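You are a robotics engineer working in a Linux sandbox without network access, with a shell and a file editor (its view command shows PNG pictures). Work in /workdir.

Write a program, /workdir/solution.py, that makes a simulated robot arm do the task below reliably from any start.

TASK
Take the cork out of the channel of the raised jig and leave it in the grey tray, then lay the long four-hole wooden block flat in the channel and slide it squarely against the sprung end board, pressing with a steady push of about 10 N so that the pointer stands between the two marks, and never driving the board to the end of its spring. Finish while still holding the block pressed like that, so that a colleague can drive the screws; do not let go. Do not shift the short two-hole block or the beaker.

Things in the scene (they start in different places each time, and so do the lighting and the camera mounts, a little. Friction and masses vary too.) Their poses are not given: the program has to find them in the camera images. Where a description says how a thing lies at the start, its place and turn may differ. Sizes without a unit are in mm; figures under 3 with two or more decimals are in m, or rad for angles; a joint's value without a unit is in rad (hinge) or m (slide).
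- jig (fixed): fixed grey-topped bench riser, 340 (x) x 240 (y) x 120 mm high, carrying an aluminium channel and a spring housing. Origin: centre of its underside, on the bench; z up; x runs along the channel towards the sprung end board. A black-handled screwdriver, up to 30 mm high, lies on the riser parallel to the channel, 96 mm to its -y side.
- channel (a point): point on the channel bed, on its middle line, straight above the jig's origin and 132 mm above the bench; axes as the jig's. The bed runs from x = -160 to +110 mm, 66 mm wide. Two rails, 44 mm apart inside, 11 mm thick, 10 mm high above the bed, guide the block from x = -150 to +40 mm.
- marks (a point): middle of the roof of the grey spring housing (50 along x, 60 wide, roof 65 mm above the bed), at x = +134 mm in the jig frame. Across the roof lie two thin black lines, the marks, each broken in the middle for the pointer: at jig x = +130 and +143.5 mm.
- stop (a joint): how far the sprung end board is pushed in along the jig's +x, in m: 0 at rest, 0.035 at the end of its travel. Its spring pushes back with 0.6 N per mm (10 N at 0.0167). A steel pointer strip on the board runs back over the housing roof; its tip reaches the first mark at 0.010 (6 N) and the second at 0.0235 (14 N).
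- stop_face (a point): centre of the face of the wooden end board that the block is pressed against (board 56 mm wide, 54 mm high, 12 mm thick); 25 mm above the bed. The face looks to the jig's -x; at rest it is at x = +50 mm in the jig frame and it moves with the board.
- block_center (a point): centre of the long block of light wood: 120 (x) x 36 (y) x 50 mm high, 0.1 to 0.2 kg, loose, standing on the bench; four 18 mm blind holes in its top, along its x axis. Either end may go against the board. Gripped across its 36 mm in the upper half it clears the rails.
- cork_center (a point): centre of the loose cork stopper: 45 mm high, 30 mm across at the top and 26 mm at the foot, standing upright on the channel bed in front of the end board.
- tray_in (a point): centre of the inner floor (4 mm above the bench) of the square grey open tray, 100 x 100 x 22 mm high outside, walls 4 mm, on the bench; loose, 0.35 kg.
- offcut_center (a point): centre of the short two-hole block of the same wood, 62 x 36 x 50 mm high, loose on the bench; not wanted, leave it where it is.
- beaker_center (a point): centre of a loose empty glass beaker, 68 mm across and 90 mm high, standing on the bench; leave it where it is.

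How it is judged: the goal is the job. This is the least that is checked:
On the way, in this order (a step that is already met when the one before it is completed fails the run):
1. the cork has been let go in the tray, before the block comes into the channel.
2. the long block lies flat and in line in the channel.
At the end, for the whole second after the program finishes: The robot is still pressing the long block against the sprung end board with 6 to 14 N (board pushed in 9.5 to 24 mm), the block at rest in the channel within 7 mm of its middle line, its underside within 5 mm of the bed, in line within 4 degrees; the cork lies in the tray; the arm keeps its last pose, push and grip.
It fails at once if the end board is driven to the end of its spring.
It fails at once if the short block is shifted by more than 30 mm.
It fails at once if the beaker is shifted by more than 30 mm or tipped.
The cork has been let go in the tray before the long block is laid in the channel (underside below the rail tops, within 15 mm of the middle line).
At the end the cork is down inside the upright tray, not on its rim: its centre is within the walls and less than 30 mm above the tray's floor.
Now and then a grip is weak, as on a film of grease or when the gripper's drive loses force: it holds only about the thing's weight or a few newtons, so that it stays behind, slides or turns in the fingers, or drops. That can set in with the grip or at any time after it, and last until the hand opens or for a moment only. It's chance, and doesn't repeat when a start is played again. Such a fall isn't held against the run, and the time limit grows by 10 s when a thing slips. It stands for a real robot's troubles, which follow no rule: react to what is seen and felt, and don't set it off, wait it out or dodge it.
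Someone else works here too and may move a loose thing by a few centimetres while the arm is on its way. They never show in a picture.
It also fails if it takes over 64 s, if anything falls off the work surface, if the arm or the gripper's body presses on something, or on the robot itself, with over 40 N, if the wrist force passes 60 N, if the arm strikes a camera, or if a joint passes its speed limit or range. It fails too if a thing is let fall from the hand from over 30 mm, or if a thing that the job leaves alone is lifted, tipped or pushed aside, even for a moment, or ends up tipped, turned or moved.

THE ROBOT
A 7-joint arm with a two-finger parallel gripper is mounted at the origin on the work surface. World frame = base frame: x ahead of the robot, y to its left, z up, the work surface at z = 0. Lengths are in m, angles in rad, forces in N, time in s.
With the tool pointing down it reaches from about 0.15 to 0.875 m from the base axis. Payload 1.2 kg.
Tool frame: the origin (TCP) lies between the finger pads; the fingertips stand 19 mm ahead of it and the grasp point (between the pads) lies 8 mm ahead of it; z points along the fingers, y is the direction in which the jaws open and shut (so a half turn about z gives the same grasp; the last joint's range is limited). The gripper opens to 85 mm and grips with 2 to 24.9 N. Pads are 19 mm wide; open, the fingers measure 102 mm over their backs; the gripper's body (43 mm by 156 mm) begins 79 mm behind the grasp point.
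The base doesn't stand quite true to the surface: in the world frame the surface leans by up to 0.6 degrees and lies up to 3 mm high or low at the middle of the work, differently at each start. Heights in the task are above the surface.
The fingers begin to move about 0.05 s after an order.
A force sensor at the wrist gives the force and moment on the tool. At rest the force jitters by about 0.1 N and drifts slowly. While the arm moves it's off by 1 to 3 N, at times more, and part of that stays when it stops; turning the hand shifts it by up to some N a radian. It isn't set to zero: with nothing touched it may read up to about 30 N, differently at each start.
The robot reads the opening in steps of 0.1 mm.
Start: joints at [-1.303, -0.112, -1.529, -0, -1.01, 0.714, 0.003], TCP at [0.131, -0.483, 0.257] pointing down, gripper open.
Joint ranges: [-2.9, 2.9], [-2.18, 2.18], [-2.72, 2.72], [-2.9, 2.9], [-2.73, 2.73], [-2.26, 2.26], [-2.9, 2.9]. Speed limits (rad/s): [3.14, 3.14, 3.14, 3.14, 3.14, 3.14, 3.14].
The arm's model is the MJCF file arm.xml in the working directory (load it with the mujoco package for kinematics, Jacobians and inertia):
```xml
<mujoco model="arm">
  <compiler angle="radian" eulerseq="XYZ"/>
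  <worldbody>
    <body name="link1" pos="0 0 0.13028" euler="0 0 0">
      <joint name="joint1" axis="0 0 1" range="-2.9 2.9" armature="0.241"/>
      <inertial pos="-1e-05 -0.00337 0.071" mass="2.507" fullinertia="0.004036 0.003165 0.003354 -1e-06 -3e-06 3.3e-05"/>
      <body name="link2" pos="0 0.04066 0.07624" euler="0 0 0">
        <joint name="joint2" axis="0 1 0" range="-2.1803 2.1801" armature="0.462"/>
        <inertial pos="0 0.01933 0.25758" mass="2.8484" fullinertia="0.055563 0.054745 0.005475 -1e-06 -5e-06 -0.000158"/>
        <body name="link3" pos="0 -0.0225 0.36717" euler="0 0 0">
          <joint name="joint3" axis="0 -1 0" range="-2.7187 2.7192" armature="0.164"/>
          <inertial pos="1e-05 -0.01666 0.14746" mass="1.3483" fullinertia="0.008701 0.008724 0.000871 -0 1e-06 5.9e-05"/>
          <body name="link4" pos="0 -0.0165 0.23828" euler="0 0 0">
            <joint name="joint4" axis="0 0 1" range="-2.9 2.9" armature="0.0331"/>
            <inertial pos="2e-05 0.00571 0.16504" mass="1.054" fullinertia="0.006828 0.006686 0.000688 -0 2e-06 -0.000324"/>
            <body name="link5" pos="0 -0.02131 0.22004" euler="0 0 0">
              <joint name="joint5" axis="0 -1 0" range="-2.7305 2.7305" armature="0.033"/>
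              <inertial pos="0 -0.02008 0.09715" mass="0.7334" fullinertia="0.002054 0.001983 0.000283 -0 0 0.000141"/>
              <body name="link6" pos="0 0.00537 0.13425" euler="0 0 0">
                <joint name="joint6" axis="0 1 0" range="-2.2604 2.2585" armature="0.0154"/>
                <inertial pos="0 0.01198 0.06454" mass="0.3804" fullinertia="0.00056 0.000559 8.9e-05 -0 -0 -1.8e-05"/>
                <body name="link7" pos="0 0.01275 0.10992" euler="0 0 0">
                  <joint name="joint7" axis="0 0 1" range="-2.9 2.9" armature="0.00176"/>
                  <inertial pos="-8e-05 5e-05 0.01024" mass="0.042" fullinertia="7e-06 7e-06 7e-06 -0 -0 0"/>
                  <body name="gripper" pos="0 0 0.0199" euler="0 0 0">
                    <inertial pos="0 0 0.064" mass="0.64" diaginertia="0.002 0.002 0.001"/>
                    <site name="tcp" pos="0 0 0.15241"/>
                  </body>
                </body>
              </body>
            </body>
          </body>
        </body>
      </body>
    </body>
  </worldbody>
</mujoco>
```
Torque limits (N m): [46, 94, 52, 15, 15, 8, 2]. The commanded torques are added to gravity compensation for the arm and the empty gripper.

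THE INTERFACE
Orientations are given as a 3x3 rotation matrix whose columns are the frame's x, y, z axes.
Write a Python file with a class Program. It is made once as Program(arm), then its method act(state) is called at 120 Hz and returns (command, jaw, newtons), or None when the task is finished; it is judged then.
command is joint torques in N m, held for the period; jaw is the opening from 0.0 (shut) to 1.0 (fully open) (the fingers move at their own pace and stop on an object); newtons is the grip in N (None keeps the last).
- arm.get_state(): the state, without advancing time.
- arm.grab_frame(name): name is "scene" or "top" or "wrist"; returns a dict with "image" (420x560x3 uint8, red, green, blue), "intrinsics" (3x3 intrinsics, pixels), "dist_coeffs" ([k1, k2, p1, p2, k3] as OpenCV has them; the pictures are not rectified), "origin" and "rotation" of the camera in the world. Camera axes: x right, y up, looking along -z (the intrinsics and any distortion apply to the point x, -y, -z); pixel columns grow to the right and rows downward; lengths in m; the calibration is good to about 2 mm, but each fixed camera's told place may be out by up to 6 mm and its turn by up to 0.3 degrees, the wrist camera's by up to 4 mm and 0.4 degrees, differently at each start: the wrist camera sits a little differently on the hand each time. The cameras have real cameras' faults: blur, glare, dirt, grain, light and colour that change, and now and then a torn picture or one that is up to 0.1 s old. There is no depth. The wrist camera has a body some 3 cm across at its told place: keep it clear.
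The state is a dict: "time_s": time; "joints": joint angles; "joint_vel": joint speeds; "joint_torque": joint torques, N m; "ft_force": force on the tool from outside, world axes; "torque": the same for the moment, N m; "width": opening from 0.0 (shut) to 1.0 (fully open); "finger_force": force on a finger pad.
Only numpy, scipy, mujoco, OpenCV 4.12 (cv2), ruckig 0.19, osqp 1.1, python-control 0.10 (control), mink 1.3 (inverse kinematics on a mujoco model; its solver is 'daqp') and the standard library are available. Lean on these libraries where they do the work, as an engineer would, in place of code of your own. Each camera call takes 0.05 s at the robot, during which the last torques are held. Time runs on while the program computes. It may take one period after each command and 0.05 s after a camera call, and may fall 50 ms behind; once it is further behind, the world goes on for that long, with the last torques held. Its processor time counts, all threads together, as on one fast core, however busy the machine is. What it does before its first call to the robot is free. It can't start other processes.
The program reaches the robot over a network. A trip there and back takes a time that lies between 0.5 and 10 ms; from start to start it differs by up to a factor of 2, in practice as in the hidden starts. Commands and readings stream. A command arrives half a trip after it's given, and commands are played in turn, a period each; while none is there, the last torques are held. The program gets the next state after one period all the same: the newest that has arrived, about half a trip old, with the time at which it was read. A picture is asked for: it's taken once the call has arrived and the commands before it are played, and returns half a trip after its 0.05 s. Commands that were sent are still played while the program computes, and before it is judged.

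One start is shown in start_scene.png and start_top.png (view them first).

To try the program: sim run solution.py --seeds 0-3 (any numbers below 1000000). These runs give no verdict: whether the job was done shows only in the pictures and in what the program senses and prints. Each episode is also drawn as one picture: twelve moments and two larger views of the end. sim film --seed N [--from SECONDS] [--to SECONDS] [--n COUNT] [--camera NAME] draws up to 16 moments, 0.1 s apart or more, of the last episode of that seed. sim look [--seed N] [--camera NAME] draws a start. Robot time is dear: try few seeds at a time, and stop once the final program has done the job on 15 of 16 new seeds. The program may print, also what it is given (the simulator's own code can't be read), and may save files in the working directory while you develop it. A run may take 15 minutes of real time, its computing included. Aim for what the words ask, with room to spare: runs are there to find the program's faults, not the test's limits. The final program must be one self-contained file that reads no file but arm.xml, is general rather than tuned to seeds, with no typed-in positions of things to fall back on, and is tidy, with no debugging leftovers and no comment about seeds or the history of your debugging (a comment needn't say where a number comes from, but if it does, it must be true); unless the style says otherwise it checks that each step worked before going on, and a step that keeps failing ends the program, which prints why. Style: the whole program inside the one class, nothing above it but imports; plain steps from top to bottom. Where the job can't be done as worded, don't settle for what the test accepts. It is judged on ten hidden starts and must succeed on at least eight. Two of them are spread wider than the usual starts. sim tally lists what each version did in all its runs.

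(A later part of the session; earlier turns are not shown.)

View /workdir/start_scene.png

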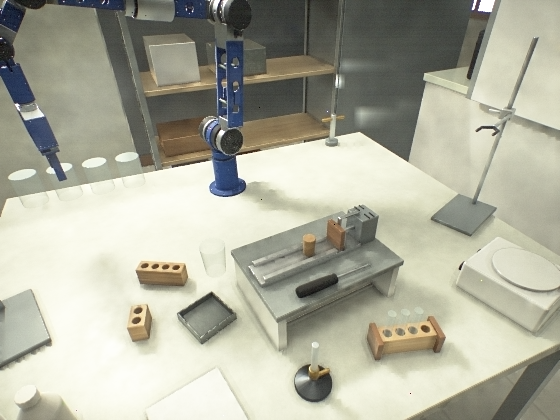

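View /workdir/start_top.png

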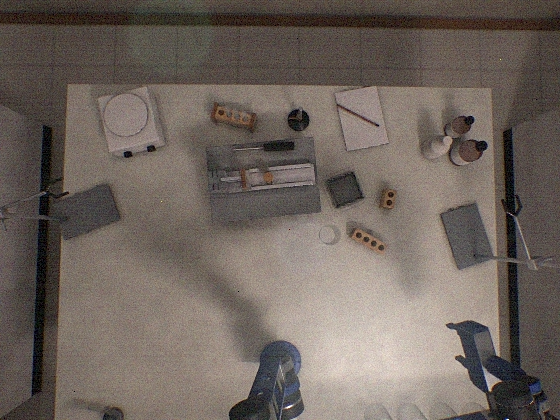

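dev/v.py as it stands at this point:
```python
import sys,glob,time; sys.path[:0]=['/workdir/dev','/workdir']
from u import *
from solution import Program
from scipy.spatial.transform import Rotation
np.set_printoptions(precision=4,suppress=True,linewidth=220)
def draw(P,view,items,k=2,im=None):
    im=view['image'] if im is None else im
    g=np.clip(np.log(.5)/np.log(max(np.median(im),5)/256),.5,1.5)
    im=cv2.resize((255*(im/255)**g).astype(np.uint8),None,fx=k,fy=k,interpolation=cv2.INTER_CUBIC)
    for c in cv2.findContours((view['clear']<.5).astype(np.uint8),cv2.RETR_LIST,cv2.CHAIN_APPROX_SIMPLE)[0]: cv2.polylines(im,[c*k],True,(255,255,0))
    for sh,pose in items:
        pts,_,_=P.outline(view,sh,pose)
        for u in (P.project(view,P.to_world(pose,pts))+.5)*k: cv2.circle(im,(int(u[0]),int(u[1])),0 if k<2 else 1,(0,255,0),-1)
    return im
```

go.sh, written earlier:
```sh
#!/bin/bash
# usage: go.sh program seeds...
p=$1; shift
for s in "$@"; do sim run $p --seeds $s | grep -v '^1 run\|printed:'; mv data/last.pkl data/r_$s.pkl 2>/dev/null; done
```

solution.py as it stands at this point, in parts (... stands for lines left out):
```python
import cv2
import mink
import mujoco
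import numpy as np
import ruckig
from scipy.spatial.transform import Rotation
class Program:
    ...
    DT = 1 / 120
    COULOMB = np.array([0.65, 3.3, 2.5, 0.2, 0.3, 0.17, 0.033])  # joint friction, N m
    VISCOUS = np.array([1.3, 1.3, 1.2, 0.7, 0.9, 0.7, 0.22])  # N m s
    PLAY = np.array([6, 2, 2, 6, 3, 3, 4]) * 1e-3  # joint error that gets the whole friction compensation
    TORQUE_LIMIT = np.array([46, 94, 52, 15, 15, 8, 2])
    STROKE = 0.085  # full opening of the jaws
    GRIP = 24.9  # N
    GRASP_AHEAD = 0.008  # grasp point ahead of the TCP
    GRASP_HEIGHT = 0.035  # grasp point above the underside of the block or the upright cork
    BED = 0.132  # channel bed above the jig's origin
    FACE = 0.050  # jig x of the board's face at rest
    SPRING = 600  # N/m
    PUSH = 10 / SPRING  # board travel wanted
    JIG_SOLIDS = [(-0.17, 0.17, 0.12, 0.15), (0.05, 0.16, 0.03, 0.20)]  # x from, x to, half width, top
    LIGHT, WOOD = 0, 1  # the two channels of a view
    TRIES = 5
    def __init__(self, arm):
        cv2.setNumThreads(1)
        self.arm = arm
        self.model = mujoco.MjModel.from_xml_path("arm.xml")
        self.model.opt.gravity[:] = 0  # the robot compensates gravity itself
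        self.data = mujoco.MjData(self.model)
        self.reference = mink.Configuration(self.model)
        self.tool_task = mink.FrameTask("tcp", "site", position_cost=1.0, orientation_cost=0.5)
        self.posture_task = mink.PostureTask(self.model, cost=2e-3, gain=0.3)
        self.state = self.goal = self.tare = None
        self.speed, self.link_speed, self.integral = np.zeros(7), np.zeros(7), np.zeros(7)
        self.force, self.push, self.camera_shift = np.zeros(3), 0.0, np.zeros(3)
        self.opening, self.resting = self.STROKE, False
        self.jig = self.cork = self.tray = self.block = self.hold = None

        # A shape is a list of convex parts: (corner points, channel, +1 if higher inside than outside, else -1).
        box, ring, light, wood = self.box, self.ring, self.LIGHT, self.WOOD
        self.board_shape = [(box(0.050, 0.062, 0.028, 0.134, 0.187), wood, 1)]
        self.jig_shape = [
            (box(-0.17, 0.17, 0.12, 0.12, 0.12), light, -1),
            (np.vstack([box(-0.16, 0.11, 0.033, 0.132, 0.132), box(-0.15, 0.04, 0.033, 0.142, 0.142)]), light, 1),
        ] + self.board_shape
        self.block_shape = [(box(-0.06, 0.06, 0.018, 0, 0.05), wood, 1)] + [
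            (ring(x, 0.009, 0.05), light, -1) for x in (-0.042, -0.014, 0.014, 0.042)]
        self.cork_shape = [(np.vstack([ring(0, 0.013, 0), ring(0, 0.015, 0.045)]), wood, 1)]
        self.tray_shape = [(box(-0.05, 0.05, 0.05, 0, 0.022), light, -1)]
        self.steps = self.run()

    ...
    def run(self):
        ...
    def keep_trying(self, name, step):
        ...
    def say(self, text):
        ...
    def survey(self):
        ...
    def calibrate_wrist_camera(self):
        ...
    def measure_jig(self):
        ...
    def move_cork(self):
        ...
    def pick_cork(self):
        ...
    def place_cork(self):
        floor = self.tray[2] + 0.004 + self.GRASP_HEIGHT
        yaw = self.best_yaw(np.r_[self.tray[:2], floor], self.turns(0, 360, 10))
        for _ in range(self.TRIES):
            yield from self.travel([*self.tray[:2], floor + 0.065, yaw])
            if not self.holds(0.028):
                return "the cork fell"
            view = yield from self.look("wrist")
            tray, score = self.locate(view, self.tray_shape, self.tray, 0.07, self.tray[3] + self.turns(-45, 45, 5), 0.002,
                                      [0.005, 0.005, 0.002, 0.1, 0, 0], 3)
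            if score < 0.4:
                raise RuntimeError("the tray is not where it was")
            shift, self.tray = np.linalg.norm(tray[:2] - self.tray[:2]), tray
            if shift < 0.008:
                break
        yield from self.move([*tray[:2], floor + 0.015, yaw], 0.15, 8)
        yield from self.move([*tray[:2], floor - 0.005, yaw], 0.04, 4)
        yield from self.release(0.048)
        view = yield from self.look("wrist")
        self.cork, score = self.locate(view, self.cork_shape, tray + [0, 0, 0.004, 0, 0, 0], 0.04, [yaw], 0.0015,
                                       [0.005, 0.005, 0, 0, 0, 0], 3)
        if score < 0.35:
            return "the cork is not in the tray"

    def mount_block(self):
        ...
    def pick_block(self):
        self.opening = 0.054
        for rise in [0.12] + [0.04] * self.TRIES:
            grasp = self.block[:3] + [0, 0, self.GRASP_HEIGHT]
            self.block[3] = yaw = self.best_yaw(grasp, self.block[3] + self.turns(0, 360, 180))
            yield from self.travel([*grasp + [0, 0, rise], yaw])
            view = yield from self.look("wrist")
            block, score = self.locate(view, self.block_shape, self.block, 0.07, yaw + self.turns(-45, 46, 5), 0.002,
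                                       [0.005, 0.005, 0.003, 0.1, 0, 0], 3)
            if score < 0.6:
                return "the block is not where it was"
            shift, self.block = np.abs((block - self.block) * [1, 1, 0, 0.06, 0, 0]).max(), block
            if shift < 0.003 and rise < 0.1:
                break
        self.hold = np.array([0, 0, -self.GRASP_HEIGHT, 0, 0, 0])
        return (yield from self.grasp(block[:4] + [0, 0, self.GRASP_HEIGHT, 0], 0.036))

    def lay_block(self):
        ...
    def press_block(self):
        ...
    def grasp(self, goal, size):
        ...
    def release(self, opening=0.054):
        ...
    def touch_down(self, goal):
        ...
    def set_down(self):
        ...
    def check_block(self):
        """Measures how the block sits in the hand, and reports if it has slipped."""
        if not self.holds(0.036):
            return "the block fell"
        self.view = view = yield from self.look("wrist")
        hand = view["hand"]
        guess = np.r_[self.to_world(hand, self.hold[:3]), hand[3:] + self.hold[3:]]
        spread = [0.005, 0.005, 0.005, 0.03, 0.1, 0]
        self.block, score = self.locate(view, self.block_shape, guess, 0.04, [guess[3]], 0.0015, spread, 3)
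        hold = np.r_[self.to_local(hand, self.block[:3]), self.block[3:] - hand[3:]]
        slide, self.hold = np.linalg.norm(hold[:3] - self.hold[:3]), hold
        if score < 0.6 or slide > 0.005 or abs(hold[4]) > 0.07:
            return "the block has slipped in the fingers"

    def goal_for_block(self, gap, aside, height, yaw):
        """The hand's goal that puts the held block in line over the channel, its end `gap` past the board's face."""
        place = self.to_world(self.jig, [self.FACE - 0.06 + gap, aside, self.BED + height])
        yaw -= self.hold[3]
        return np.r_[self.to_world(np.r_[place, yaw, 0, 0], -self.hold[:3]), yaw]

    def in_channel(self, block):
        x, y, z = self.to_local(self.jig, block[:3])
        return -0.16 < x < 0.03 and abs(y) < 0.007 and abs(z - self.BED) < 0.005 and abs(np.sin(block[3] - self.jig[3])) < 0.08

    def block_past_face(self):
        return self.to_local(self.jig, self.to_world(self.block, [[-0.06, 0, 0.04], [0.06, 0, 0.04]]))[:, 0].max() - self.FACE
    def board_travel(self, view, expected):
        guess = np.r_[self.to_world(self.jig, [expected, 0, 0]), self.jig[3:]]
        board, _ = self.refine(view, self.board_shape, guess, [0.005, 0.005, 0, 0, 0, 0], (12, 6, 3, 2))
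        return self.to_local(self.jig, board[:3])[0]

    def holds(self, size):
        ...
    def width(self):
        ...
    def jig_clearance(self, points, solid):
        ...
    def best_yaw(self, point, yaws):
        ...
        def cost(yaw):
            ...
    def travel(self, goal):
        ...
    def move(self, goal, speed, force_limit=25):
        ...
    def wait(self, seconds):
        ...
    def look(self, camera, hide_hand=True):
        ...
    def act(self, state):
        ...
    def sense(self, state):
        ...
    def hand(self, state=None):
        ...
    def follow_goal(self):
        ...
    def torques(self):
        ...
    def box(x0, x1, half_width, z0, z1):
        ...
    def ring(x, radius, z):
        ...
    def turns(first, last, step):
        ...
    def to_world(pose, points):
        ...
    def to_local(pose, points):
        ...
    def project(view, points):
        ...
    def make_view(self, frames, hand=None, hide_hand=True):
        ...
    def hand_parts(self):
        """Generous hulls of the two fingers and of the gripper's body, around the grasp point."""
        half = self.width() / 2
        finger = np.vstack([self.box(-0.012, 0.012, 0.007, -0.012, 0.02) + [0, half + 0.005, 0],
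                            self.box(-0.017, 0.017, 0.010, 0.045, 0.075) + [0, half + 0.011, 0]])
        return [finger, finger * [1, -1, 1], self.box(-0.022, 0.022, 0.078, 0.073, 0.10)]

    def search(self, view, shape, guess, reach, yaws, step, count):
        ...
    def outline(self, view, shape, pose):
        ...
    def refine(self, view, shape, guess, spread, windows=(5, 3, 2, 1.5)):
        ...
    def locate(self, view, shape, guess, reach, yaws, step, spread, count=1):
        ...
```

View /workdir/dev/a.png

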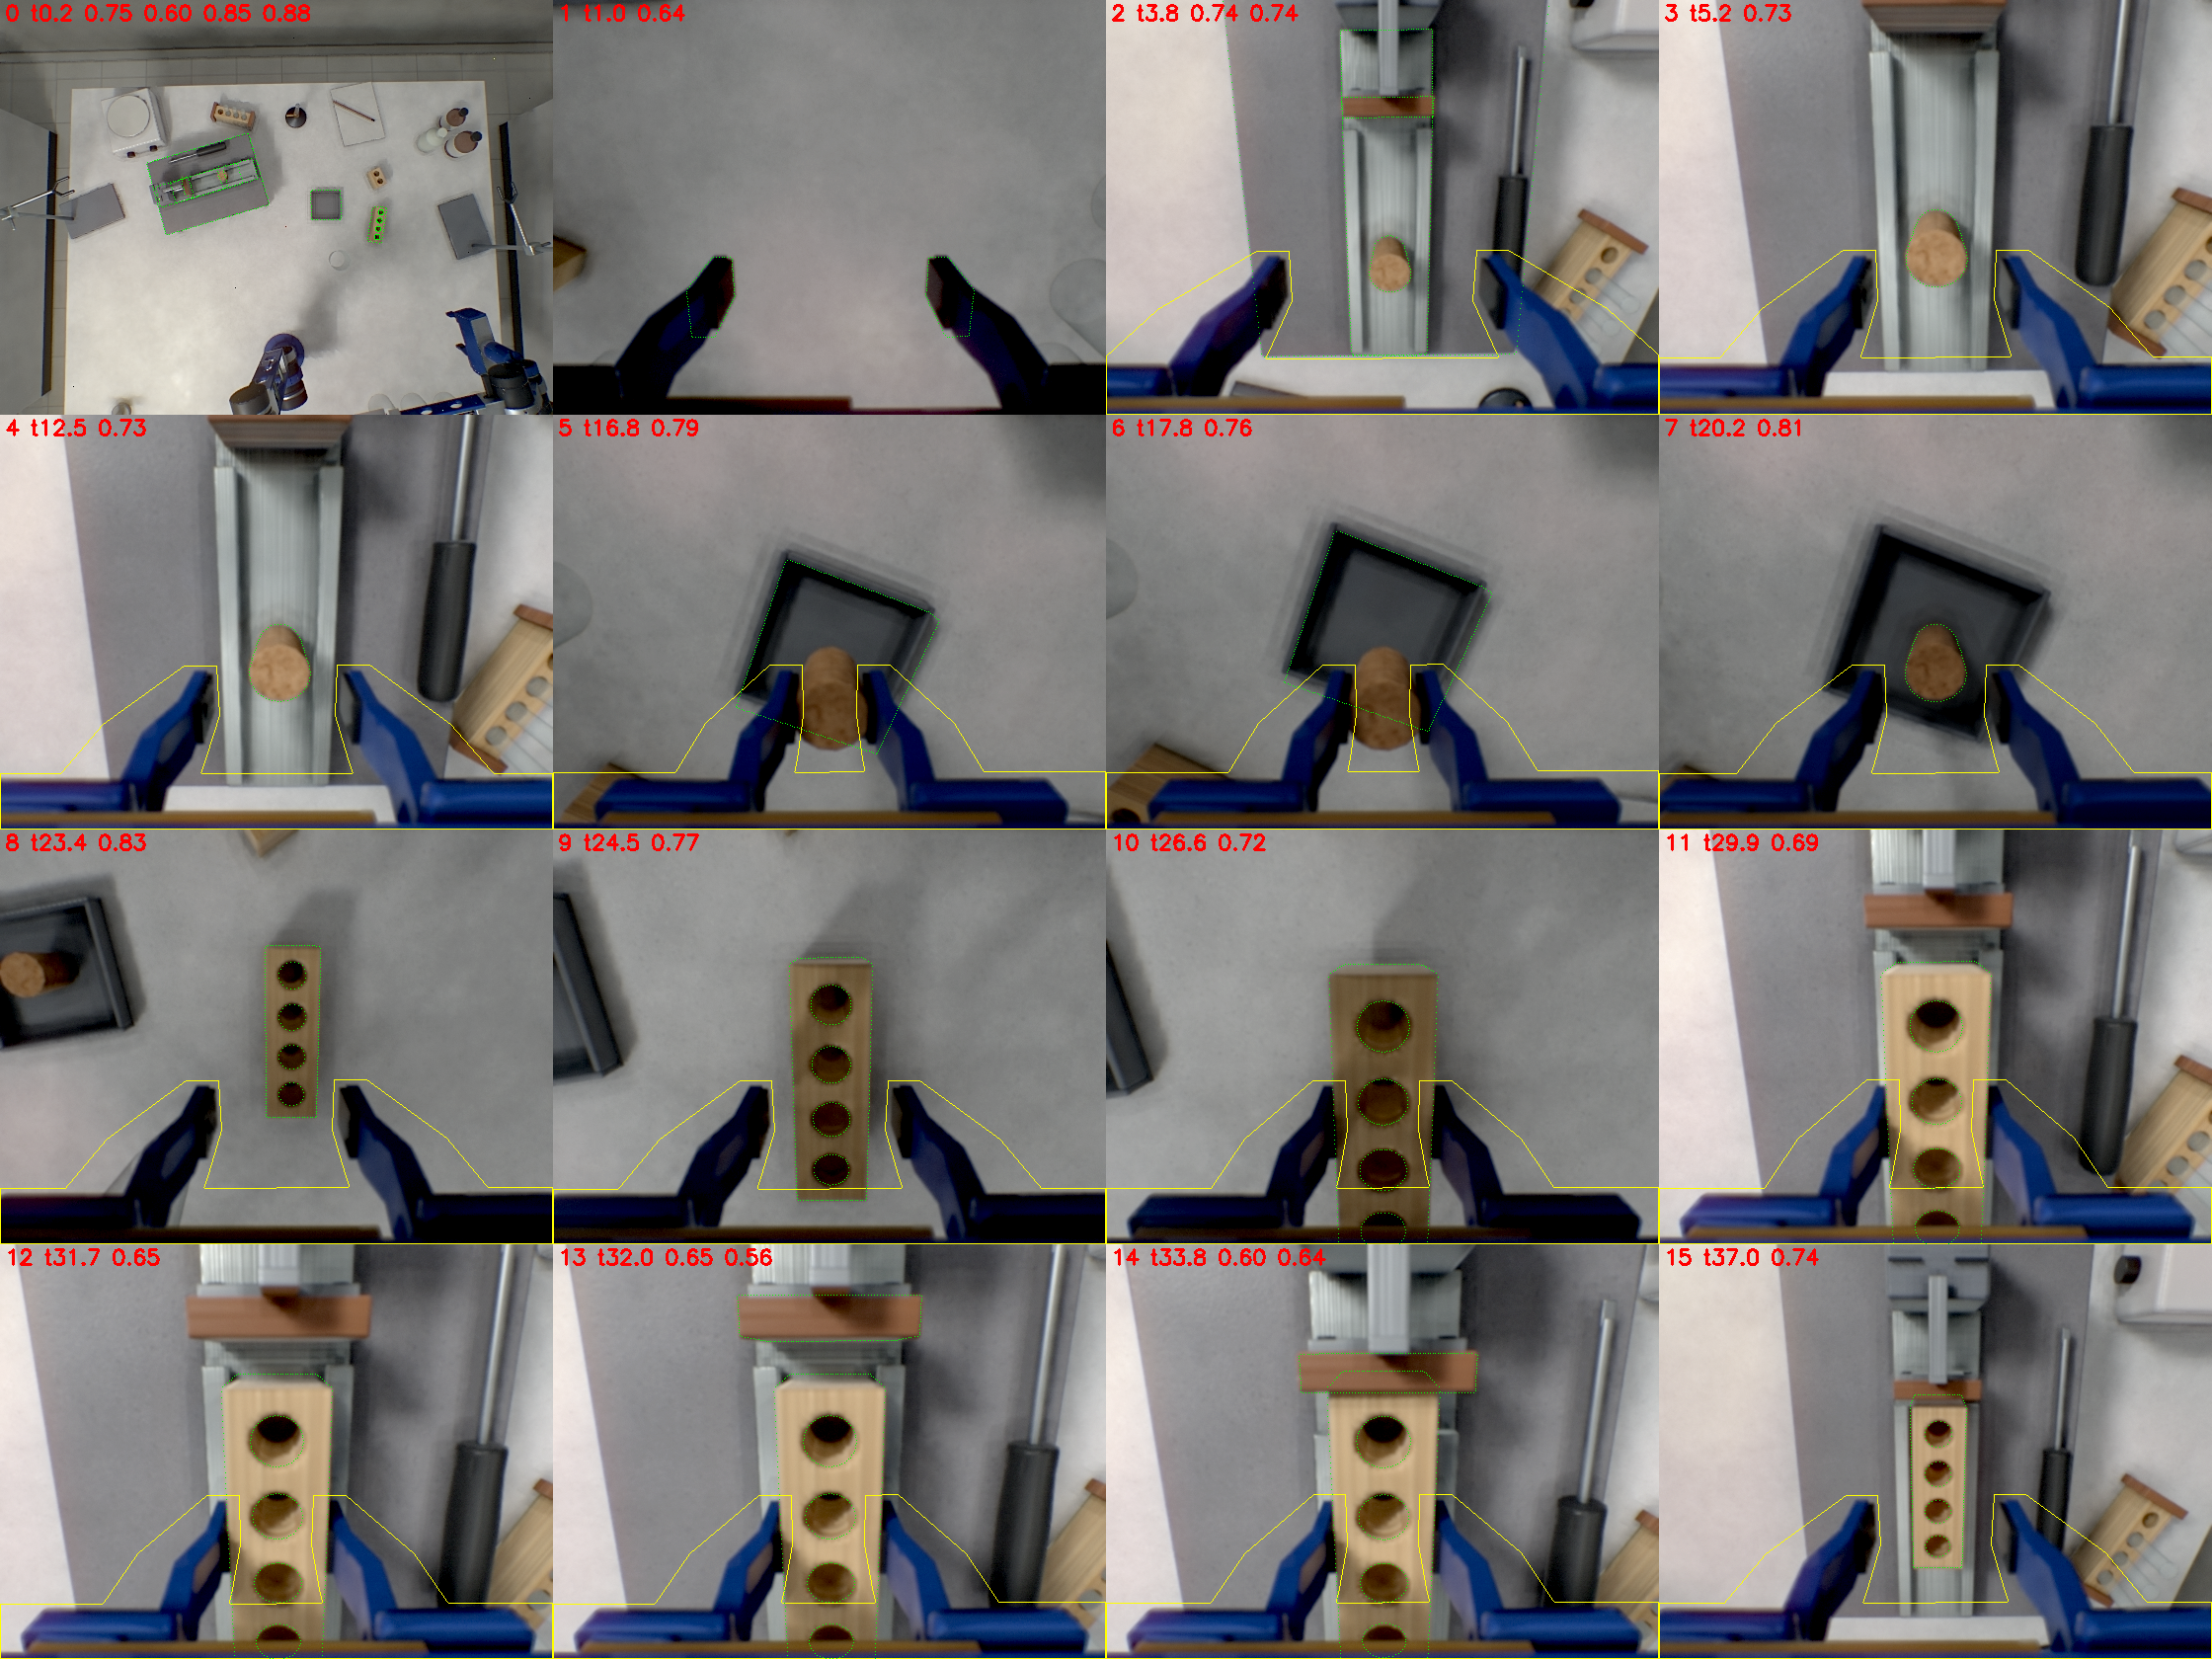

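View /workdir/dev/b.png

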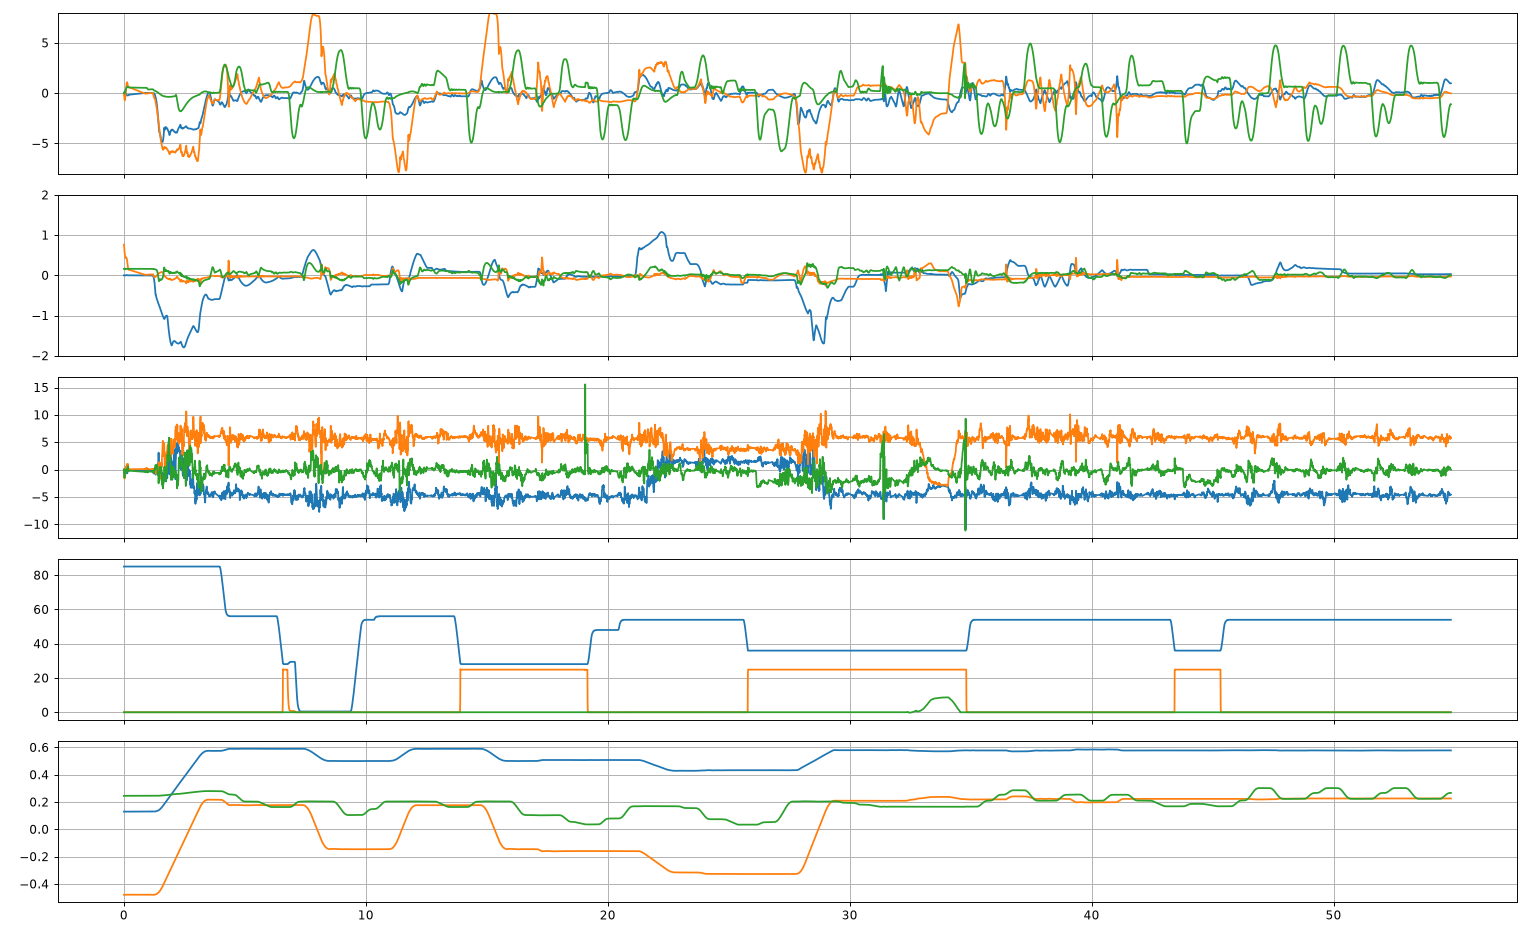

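```bash
cd /workdir; python - <<'E'
s=open('solution.py').read()
s=s.replace("[(box(-0.06, 0.06, 0.018, 0, 0.05), wood, 1)]","[(box(-0.06, 0.06, 0.018, 0.05, 0.05), wood, 1)]")
open('solution.py','w').write(s)
E
cat > dev/t3.py <<'E'
from v import *
L,V,msg=pickle.load(open(f'data/r_1.pkl','rb'));P=Program(None);ims=[]
for i in (8,9,10,11,12,14,16,19):
    d=V[i];P.state={'width':d['width']};P.camera_shift=d['shift'];v=P.make_view([d['frame']]*3,*d['args'])
    g=d['fits'][0][1].copy();g[4:]=0
    for pitch in (2.8,):
      for ch in (0,1):
        sh=[(P.box(-.06,.06,.018,.05,.05),1,1)]+[(P.ring(x*.028,.009,.05),ch,[-1,1][ch]) for x in (-1.5,-.5,.5,1.5)]
        f=[P.refine(v,sh,p,[.005,.005,.005,.03,.1,0]) for p in P.search(v,sh,g,.04,[g[3]],.0015,3)]
        q,c=max(f,key=lambda a:a[1]);h=v['hand']
        print(i,ch,(P.to_local(h,P.to_world(q,[0,0,.035]))*1000).round(1),np.degrees(q[3:5]-h[3:5]).round(1),[round(c,2) for _,c in f])
        if ch==0: im=draw(P,v,[(sh,q)],2)[100:800,380:760]
    w=cv2.resize(np.clip(v['channels'][1]*150+40,0,255).astype(np.uint8),None,fx=2,fy=2)[100:800,380:760]
    ims+=[im,np.dstack([w]*3)]
sheet(ims[2:],6,'dev/a.png')
E
python dev/t3.py
```

View /workdir/dev/a.png

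```text
8 0 [   6.2  -10.1 -121.3] [ 0.1 -0.7] [0.83, 0.59, 0.51]
8 1 [   6.2  -10.2 -121.2] [ 0.1 -0.8] [0.53, 0.28, 0.28]
9 0 [  1.   -0.5 -40. ] [ 0.2 -0.4] [0.78, 0.54, 0.73]
9 1 [  1.7  -0.6 -40.2] [ 0.3 -2.5] [0.48, 0.27, 0.45]
10 0 [-26.7   0.3   1.2] [-0.3 -0.2] [0.75, 0.44, 0.81]
10 1 [ 0.5 -0.2 -1.3] [ 0.1 -1.5] [0.5, 0.26, 0.47]
11 0 [-26.9  -0.2   0.1] [ 0.3 -0.6] [0.68, 0.53, 0.76]
11 1 [-27.   -0.3   0.4] [ 0.2 -0.1] [0.58, 0.31, 0.64]
12 0 [-26.9  -0.6  -0.1] [ 0.4 -0.5] [0.57, 0.68, 0.76]
12 1 [-27.   -0.6  -0. ] [ 0.3 -0.1] [0.57, 0.33, 0.65]
14 0 [-27.1  -0.3   0.1] [ 0.4 -0.7] [0.44, 0.67, 0.77]
14 1 [-27.3  -0.2  -0.2] [ 0.2 -0.5] [0.34, 0.56, 0.66]
16 0 [ -1.   -1.1 -40.6] [ 0.1 -4.1] [0.76, 0.72, 0.69]
16 1 [ -0.7  -1.1 -40.5] [ 0.1 -4.3] [0.66, 0.65, 0.63]
19 0 [-30.9  -0.3  -3.8] [ 0.3 -0.3] [0.53, 0.65, 0.79]
19 1 [-31.5  -0.3  -4.8] [ 0.1 -0.2] [0.57, 0.42, 0.69]
```

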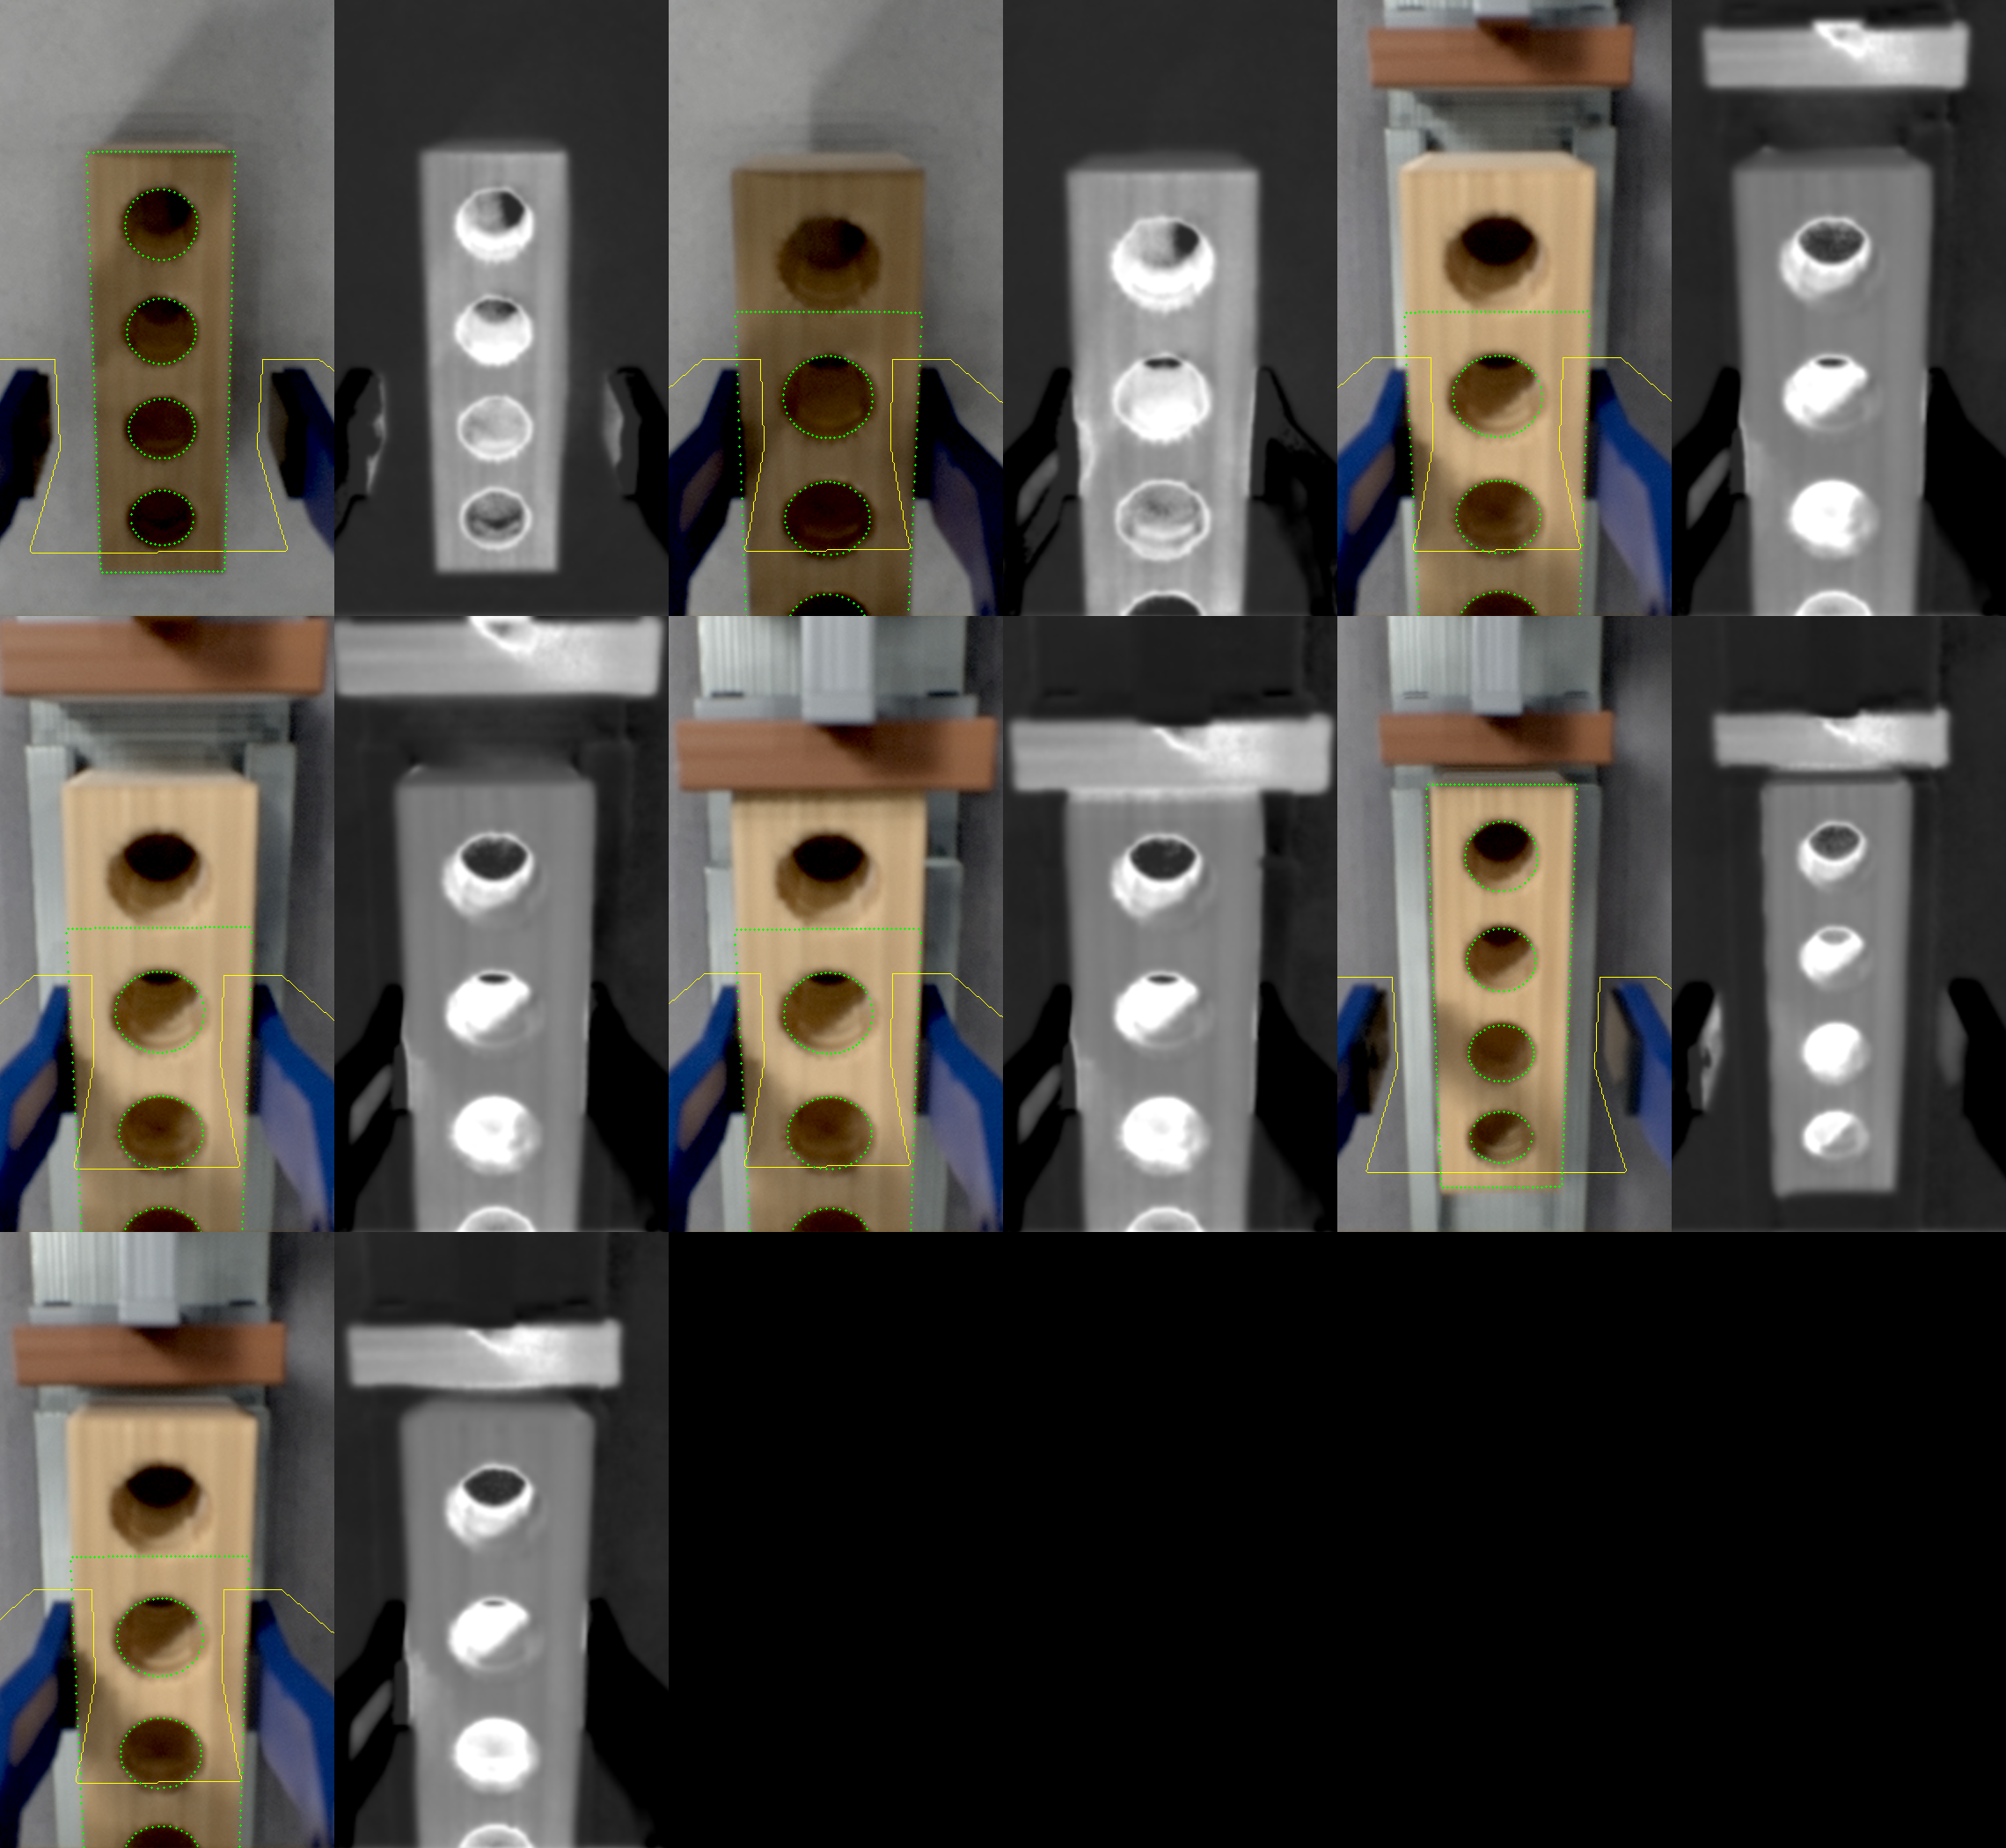

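```bash
cd /workdir; cat > dev/t4.py <<'E'
from v import *
P=Program(None)
for k,p in enumerate(sorted(glob.glob('data/p_*'))):
    log,fr,(j,b,y)=pickle.load(open(p,'rb'))
    for f in fr[:2]:
        v=P.make_view([f]*3);q,s=P.locate(v,P.block_shape,np.r_[b[:2],0,b[2],0,0],.05,b[2]+np.radians(np.arange(-30,31,5)),.002,[.005,.005,.005,.1,0,0])
        q,_=P.refine(v,P.block_shape[:1],q,[.005,.005,.005,.1,0,0])
        print([ (P.to_local(q,P.refine(v,[h],q,[.005,.005,0,0,0,0])[0][:3])[0]*1000+x).round(1) for h,x in zip(P.block_shape[1:],(-42,-14,14,42))],q[2])
E
python dev/t4.py
```

```text
[np.float64(-41.2), np.float64(-13.3), np.float64(14.7), np.float64(42.6)] 0.0009427527155097379
[np.float64(-41.9), np.float64(-13.7), np.float64(14.1), np.float64(42.1)] 0.00012358945490534813
[np.float64(-40.4), np.float64(-12.5), np.float64(15.3), np.float64(43.0)] 0.0046461040253438545
[np.float64(-39.9), np.float64(-12.2), np.float64(15.4), np.float64(43.0)] 0.004812959609042501
```

```bash
cd /workdir; python - <<'E'
s=open('solution.py').read()
def R(a,b):
    global s
    assert s.count(a)==1,a
    s=s.replace(a,b)
R("""        return [finger, finger * [1, -1, 1], self.box(-0.022, 0.022, 0.078, 0.073, 0.10)]""",
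"""        carriage = self.box(-0.02, 0.02, 0.02, 0.073, 0.08) + [0, half + 0.021, 0]
        return [finger, finger * [1, -1, 1], carriage, carriage * [1, -1, 1], self.box(-0.018, 0.018, 0.078, 0.079, 0.10)]""")
R("""[0.005, 0.005, 0.003, 0.1, 0, 0], 3)
            if score < 0.6:""","""[0.005, 0.005, 0.003, 0.1, 0, 0])
            if score < 0.4:""")
R("""        self.opening = 0.054
        for rise""","""        self.opening = 0.054
        self.block[2], self.block[4:] = self.support(self.block), 0
        for rise""")
R("[0.12] + [0.04] * self.TRIES","[0.10] + [0.042] * self.TRIES")
R("0.03, 0.1, 0]\n","0.03, 0.03, 0]\n")
R("0.0015, spread, 3)","0.0015, spread)")
R("score < 0.6 or slide > 0.005 or abs(hold[4]) > 0.07","score < 0.3 or slide > 0.006 or abs(hold[4]) > 0.1")
R("guess, [0.005, 0.005, 0, 0, 0, 0], (12","guess, [0.005, 0.005, 0.003, 0, 0, 0], (12")
R("""    def in_channel(""",'''    def support(self, pose):
        """Height of the surface under a place."""
        x, y, _ = self.to_local(self.jig, pose[:3])
        if -0.16 < x < 0.11 and abs(y) < 0.033:
            return self.jig[2] + self.BED
        if abs(x) < 0.17 and abs(y) < 0.12:
            return self.jig[2] + 0.12
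        return self.tray[2] + 0.004 * (np.abs(self.to_local(self.tray, pose[:3])[:2]).max() < 0.046)

    def in_channel(''')
R("""        floor = self.tray[2] + 0.004""","""        yield from self.move(self.goal + [0, 0, 0.04, 0], 0.2)
        if not self.holds(0.028):
            return "the cork stayed behind"
        floor = self.tray[2] + 0.004""")
open('solution.py','w').write(s)
E
cat >> dev/dbg.py <<'E'
E
dev/go.sh dev/dbg.py 0 2 3 4 5 6
```

```text
seed 0: ran (49.52 s, 0.58 s of it while the program computed)
  peaks (forces smoothed over 0.04 s; joint_speed as a share of its limit): {'wrist_N': 8.48, 'joint_speed': 0.4}
      0.2 s  survey the bench: done
      1.1 s  calibrate the wrist camera: done
      3.4 s  measure the jig: done
     11.8 s  put the cork in the tray: done
     19.7 s  press the block against the board: the block has slipped in the fingers
     26.0 s  press the block against the board: the block has slipped in the fingers
     36.8 s  press the block against the board: the block has slipped in the fingers
     42.5 s  press the block against the board: the block has slipped in the fingers
     48.2 s  press the block against the board: the block has slipped in the fingers
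     48.2 s  giving up: could not press the block against the board: the block has slipped in the fingers
    shift [ 3.5  0.  -2.8]
seed 0 drawn, picture: /workdir/pics/film_28_0.png
seed 2: ran (76.22 s, 0.66 s of it while the program computed)
  peaks (forces smoothed over 0.04 s; joint_speed as a share of its limit): {'wrist_N': 8.87, 'joint_speed': 0.46}; upsets: ['tray was moved 19 mm at 7.5 s']
      0.2 s  survey the bench: done
      1.1 s  calibrate the wrist camera: done
      3.4 s  measure the jig: done
     12.2 s  put the cork in the tray: done
     19.9 s  press the block against the board: the block has slipped in the fingers
     35.6 s  press the block against the board: the block does not go in between the rails
     49.1 s  press the block against the board: the block does not go in between the rails
     62.1 s  press the block against the board: the block does not go in between the rails
    shift [ 4.4 -0.4 -1. ]
    shift [ 4.4 -0.4 -1. ]
    shift [ 4.4 -0.4 -1. ]
    shift [ 4.4 -0.4 -1. ]
    shift [ 4.4 -0.4 -1. ]
    shift [ 4.4 -0.4 -1. ]
    shift [ 4.4 -0.4 -1. ]
    shift [ 4.4 -0.4 -1. ]
    shift [ 4.4 -0.4 -1. ]
    shift [ 4.4 -0.4 -1. ]
    shift [ 4.4 -0.4 -1. ]
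     74.9 s  press the block against the board: the block does not go in between the rails
     74.9 s  giving up: could not press the block against the board: the block does not go in between the rails
    shift [ 4.4 -0.4 -1. ]
seed 2 drawn, picture: /workdir/pics/film_29_2.png
seed 3: ran (30.02 s, 0.53 s of it while the program computed)
  peaks (forces smoothed over 0.04 s; joint_speed as a share of its limit): {'wrist_N': 10.23, 'joint_speed': 0.5}; upsets: ['tray was moved 25 mm at 7.5 s']
      0.2 s  survey the bench: done
      1.1 s  calibrate the wrist camera: done
      3.6 s  measure the jig: done
     13.8 s  put the cork in the tray: done
     27.2 s  push 8.0 N; board in by 11.3 mm, block by 12.2 mm
     28.1 s  push 10.1 N; board in by 15.4 mm, block by 15.7 mm
     28.7 s  press the block against the board: done
    shift [ 1.4 -0.8 -3.4]
seed 3 drawn, picture: /workdir/pics/film_30_3.png
seed 4: ran (26.87 s, 0.51 s of it while the program computed)
  peaks (forces smoothed over 0.04 s; joint_speed as a share of its limit): {'wrist_N': 11.24, 'joint_speed': 0.39}
      0.2 s  survey the bench: done
      1.0 s  calibrate the wrist camera: done
      3.4 s  measure the jig: done
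     11.3 s  put the cork in the tray: done
     24.1 s  push 9.8 N; board in by 13.8 mm, block by 14.6 mm
     24.9 s  push 11.3 N; board in by 16.2 mm, block by 16.9 mm
     25.6 s  press the block against the board: done
    shift [ 0.7 -1.1  1. ]
seed 4 drawn, picture: /workdir/pics/film_31_4.png
seed 5: stopped at 64.00 s: out of time (64.0 s, 0.44 s of it while the program computed)
  peaks (forces smoothed over 0.04 s; joint_speed as a share of its limit): {'wrist_N': 14.0, 'joint_speed': 0.41}
      0.2 s  survey the bench: done
      0.9 s  calibrate the wrist camera: done
      3.4 s  measure the jig: done
     11.7 s  put the cork in the tray: done
     24.4 s  press the block against the board: the block has slipped in the fingers
     30.6 s  push 10.3 N; board in by 13.6 mm, block by 13.9 mm
     31.5 s  push 12.6 N; board in by 46.4 mm, block by 45.8 mm
     34.0 s  press the block against the board: the block has slipped in the fingers
     43.1 s  push 9.8 N; board in by 13.5 mm, block by 14.0 mm
     43.9 s  push 12.1 N; board in by 47.6 mm, block by 45.7 mm
     46.5 s  press the block against the board: the block has slipped in the fingers
     55.6 s  push 9.9 N; board in by 13.7 mm, block by 14.1 mm
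     56.4 s  push 11.9 N; board in by 46.8 mm, block by 45.7 mm
     59.0 s  press the block against the board: the block has slipped in the fingers
seed 5 drawn, picture: /workdir/pics/film_32_5.png
seed 6: ran (27.91 s, 0.53 s of it while the program computed)
  peaks (forces smoothed over 0.04 s; joint_speed as a share of its limit): {'wrist_N': 10.7, 'joint_speed': 0.4}
      0.2 s  survey the bench: done
      1.0 s  calibrate the wrist camera: done
      3.5 s  measure the jig: done
     12.3 s  put the cork in the tray: done
     25.1 s  push 8.9 N; board in by 13.7 mm, block by 14.6 mm
     26.0 s  push 10.6 N; board in by 15.9 mm, block by 16.9 mm
     26.6 s  press the block against the board: done
    shift [ 1.9  0.3 -3.4]
seed 6 drawn, picture: /workdir/pics/film_33_6.png
```

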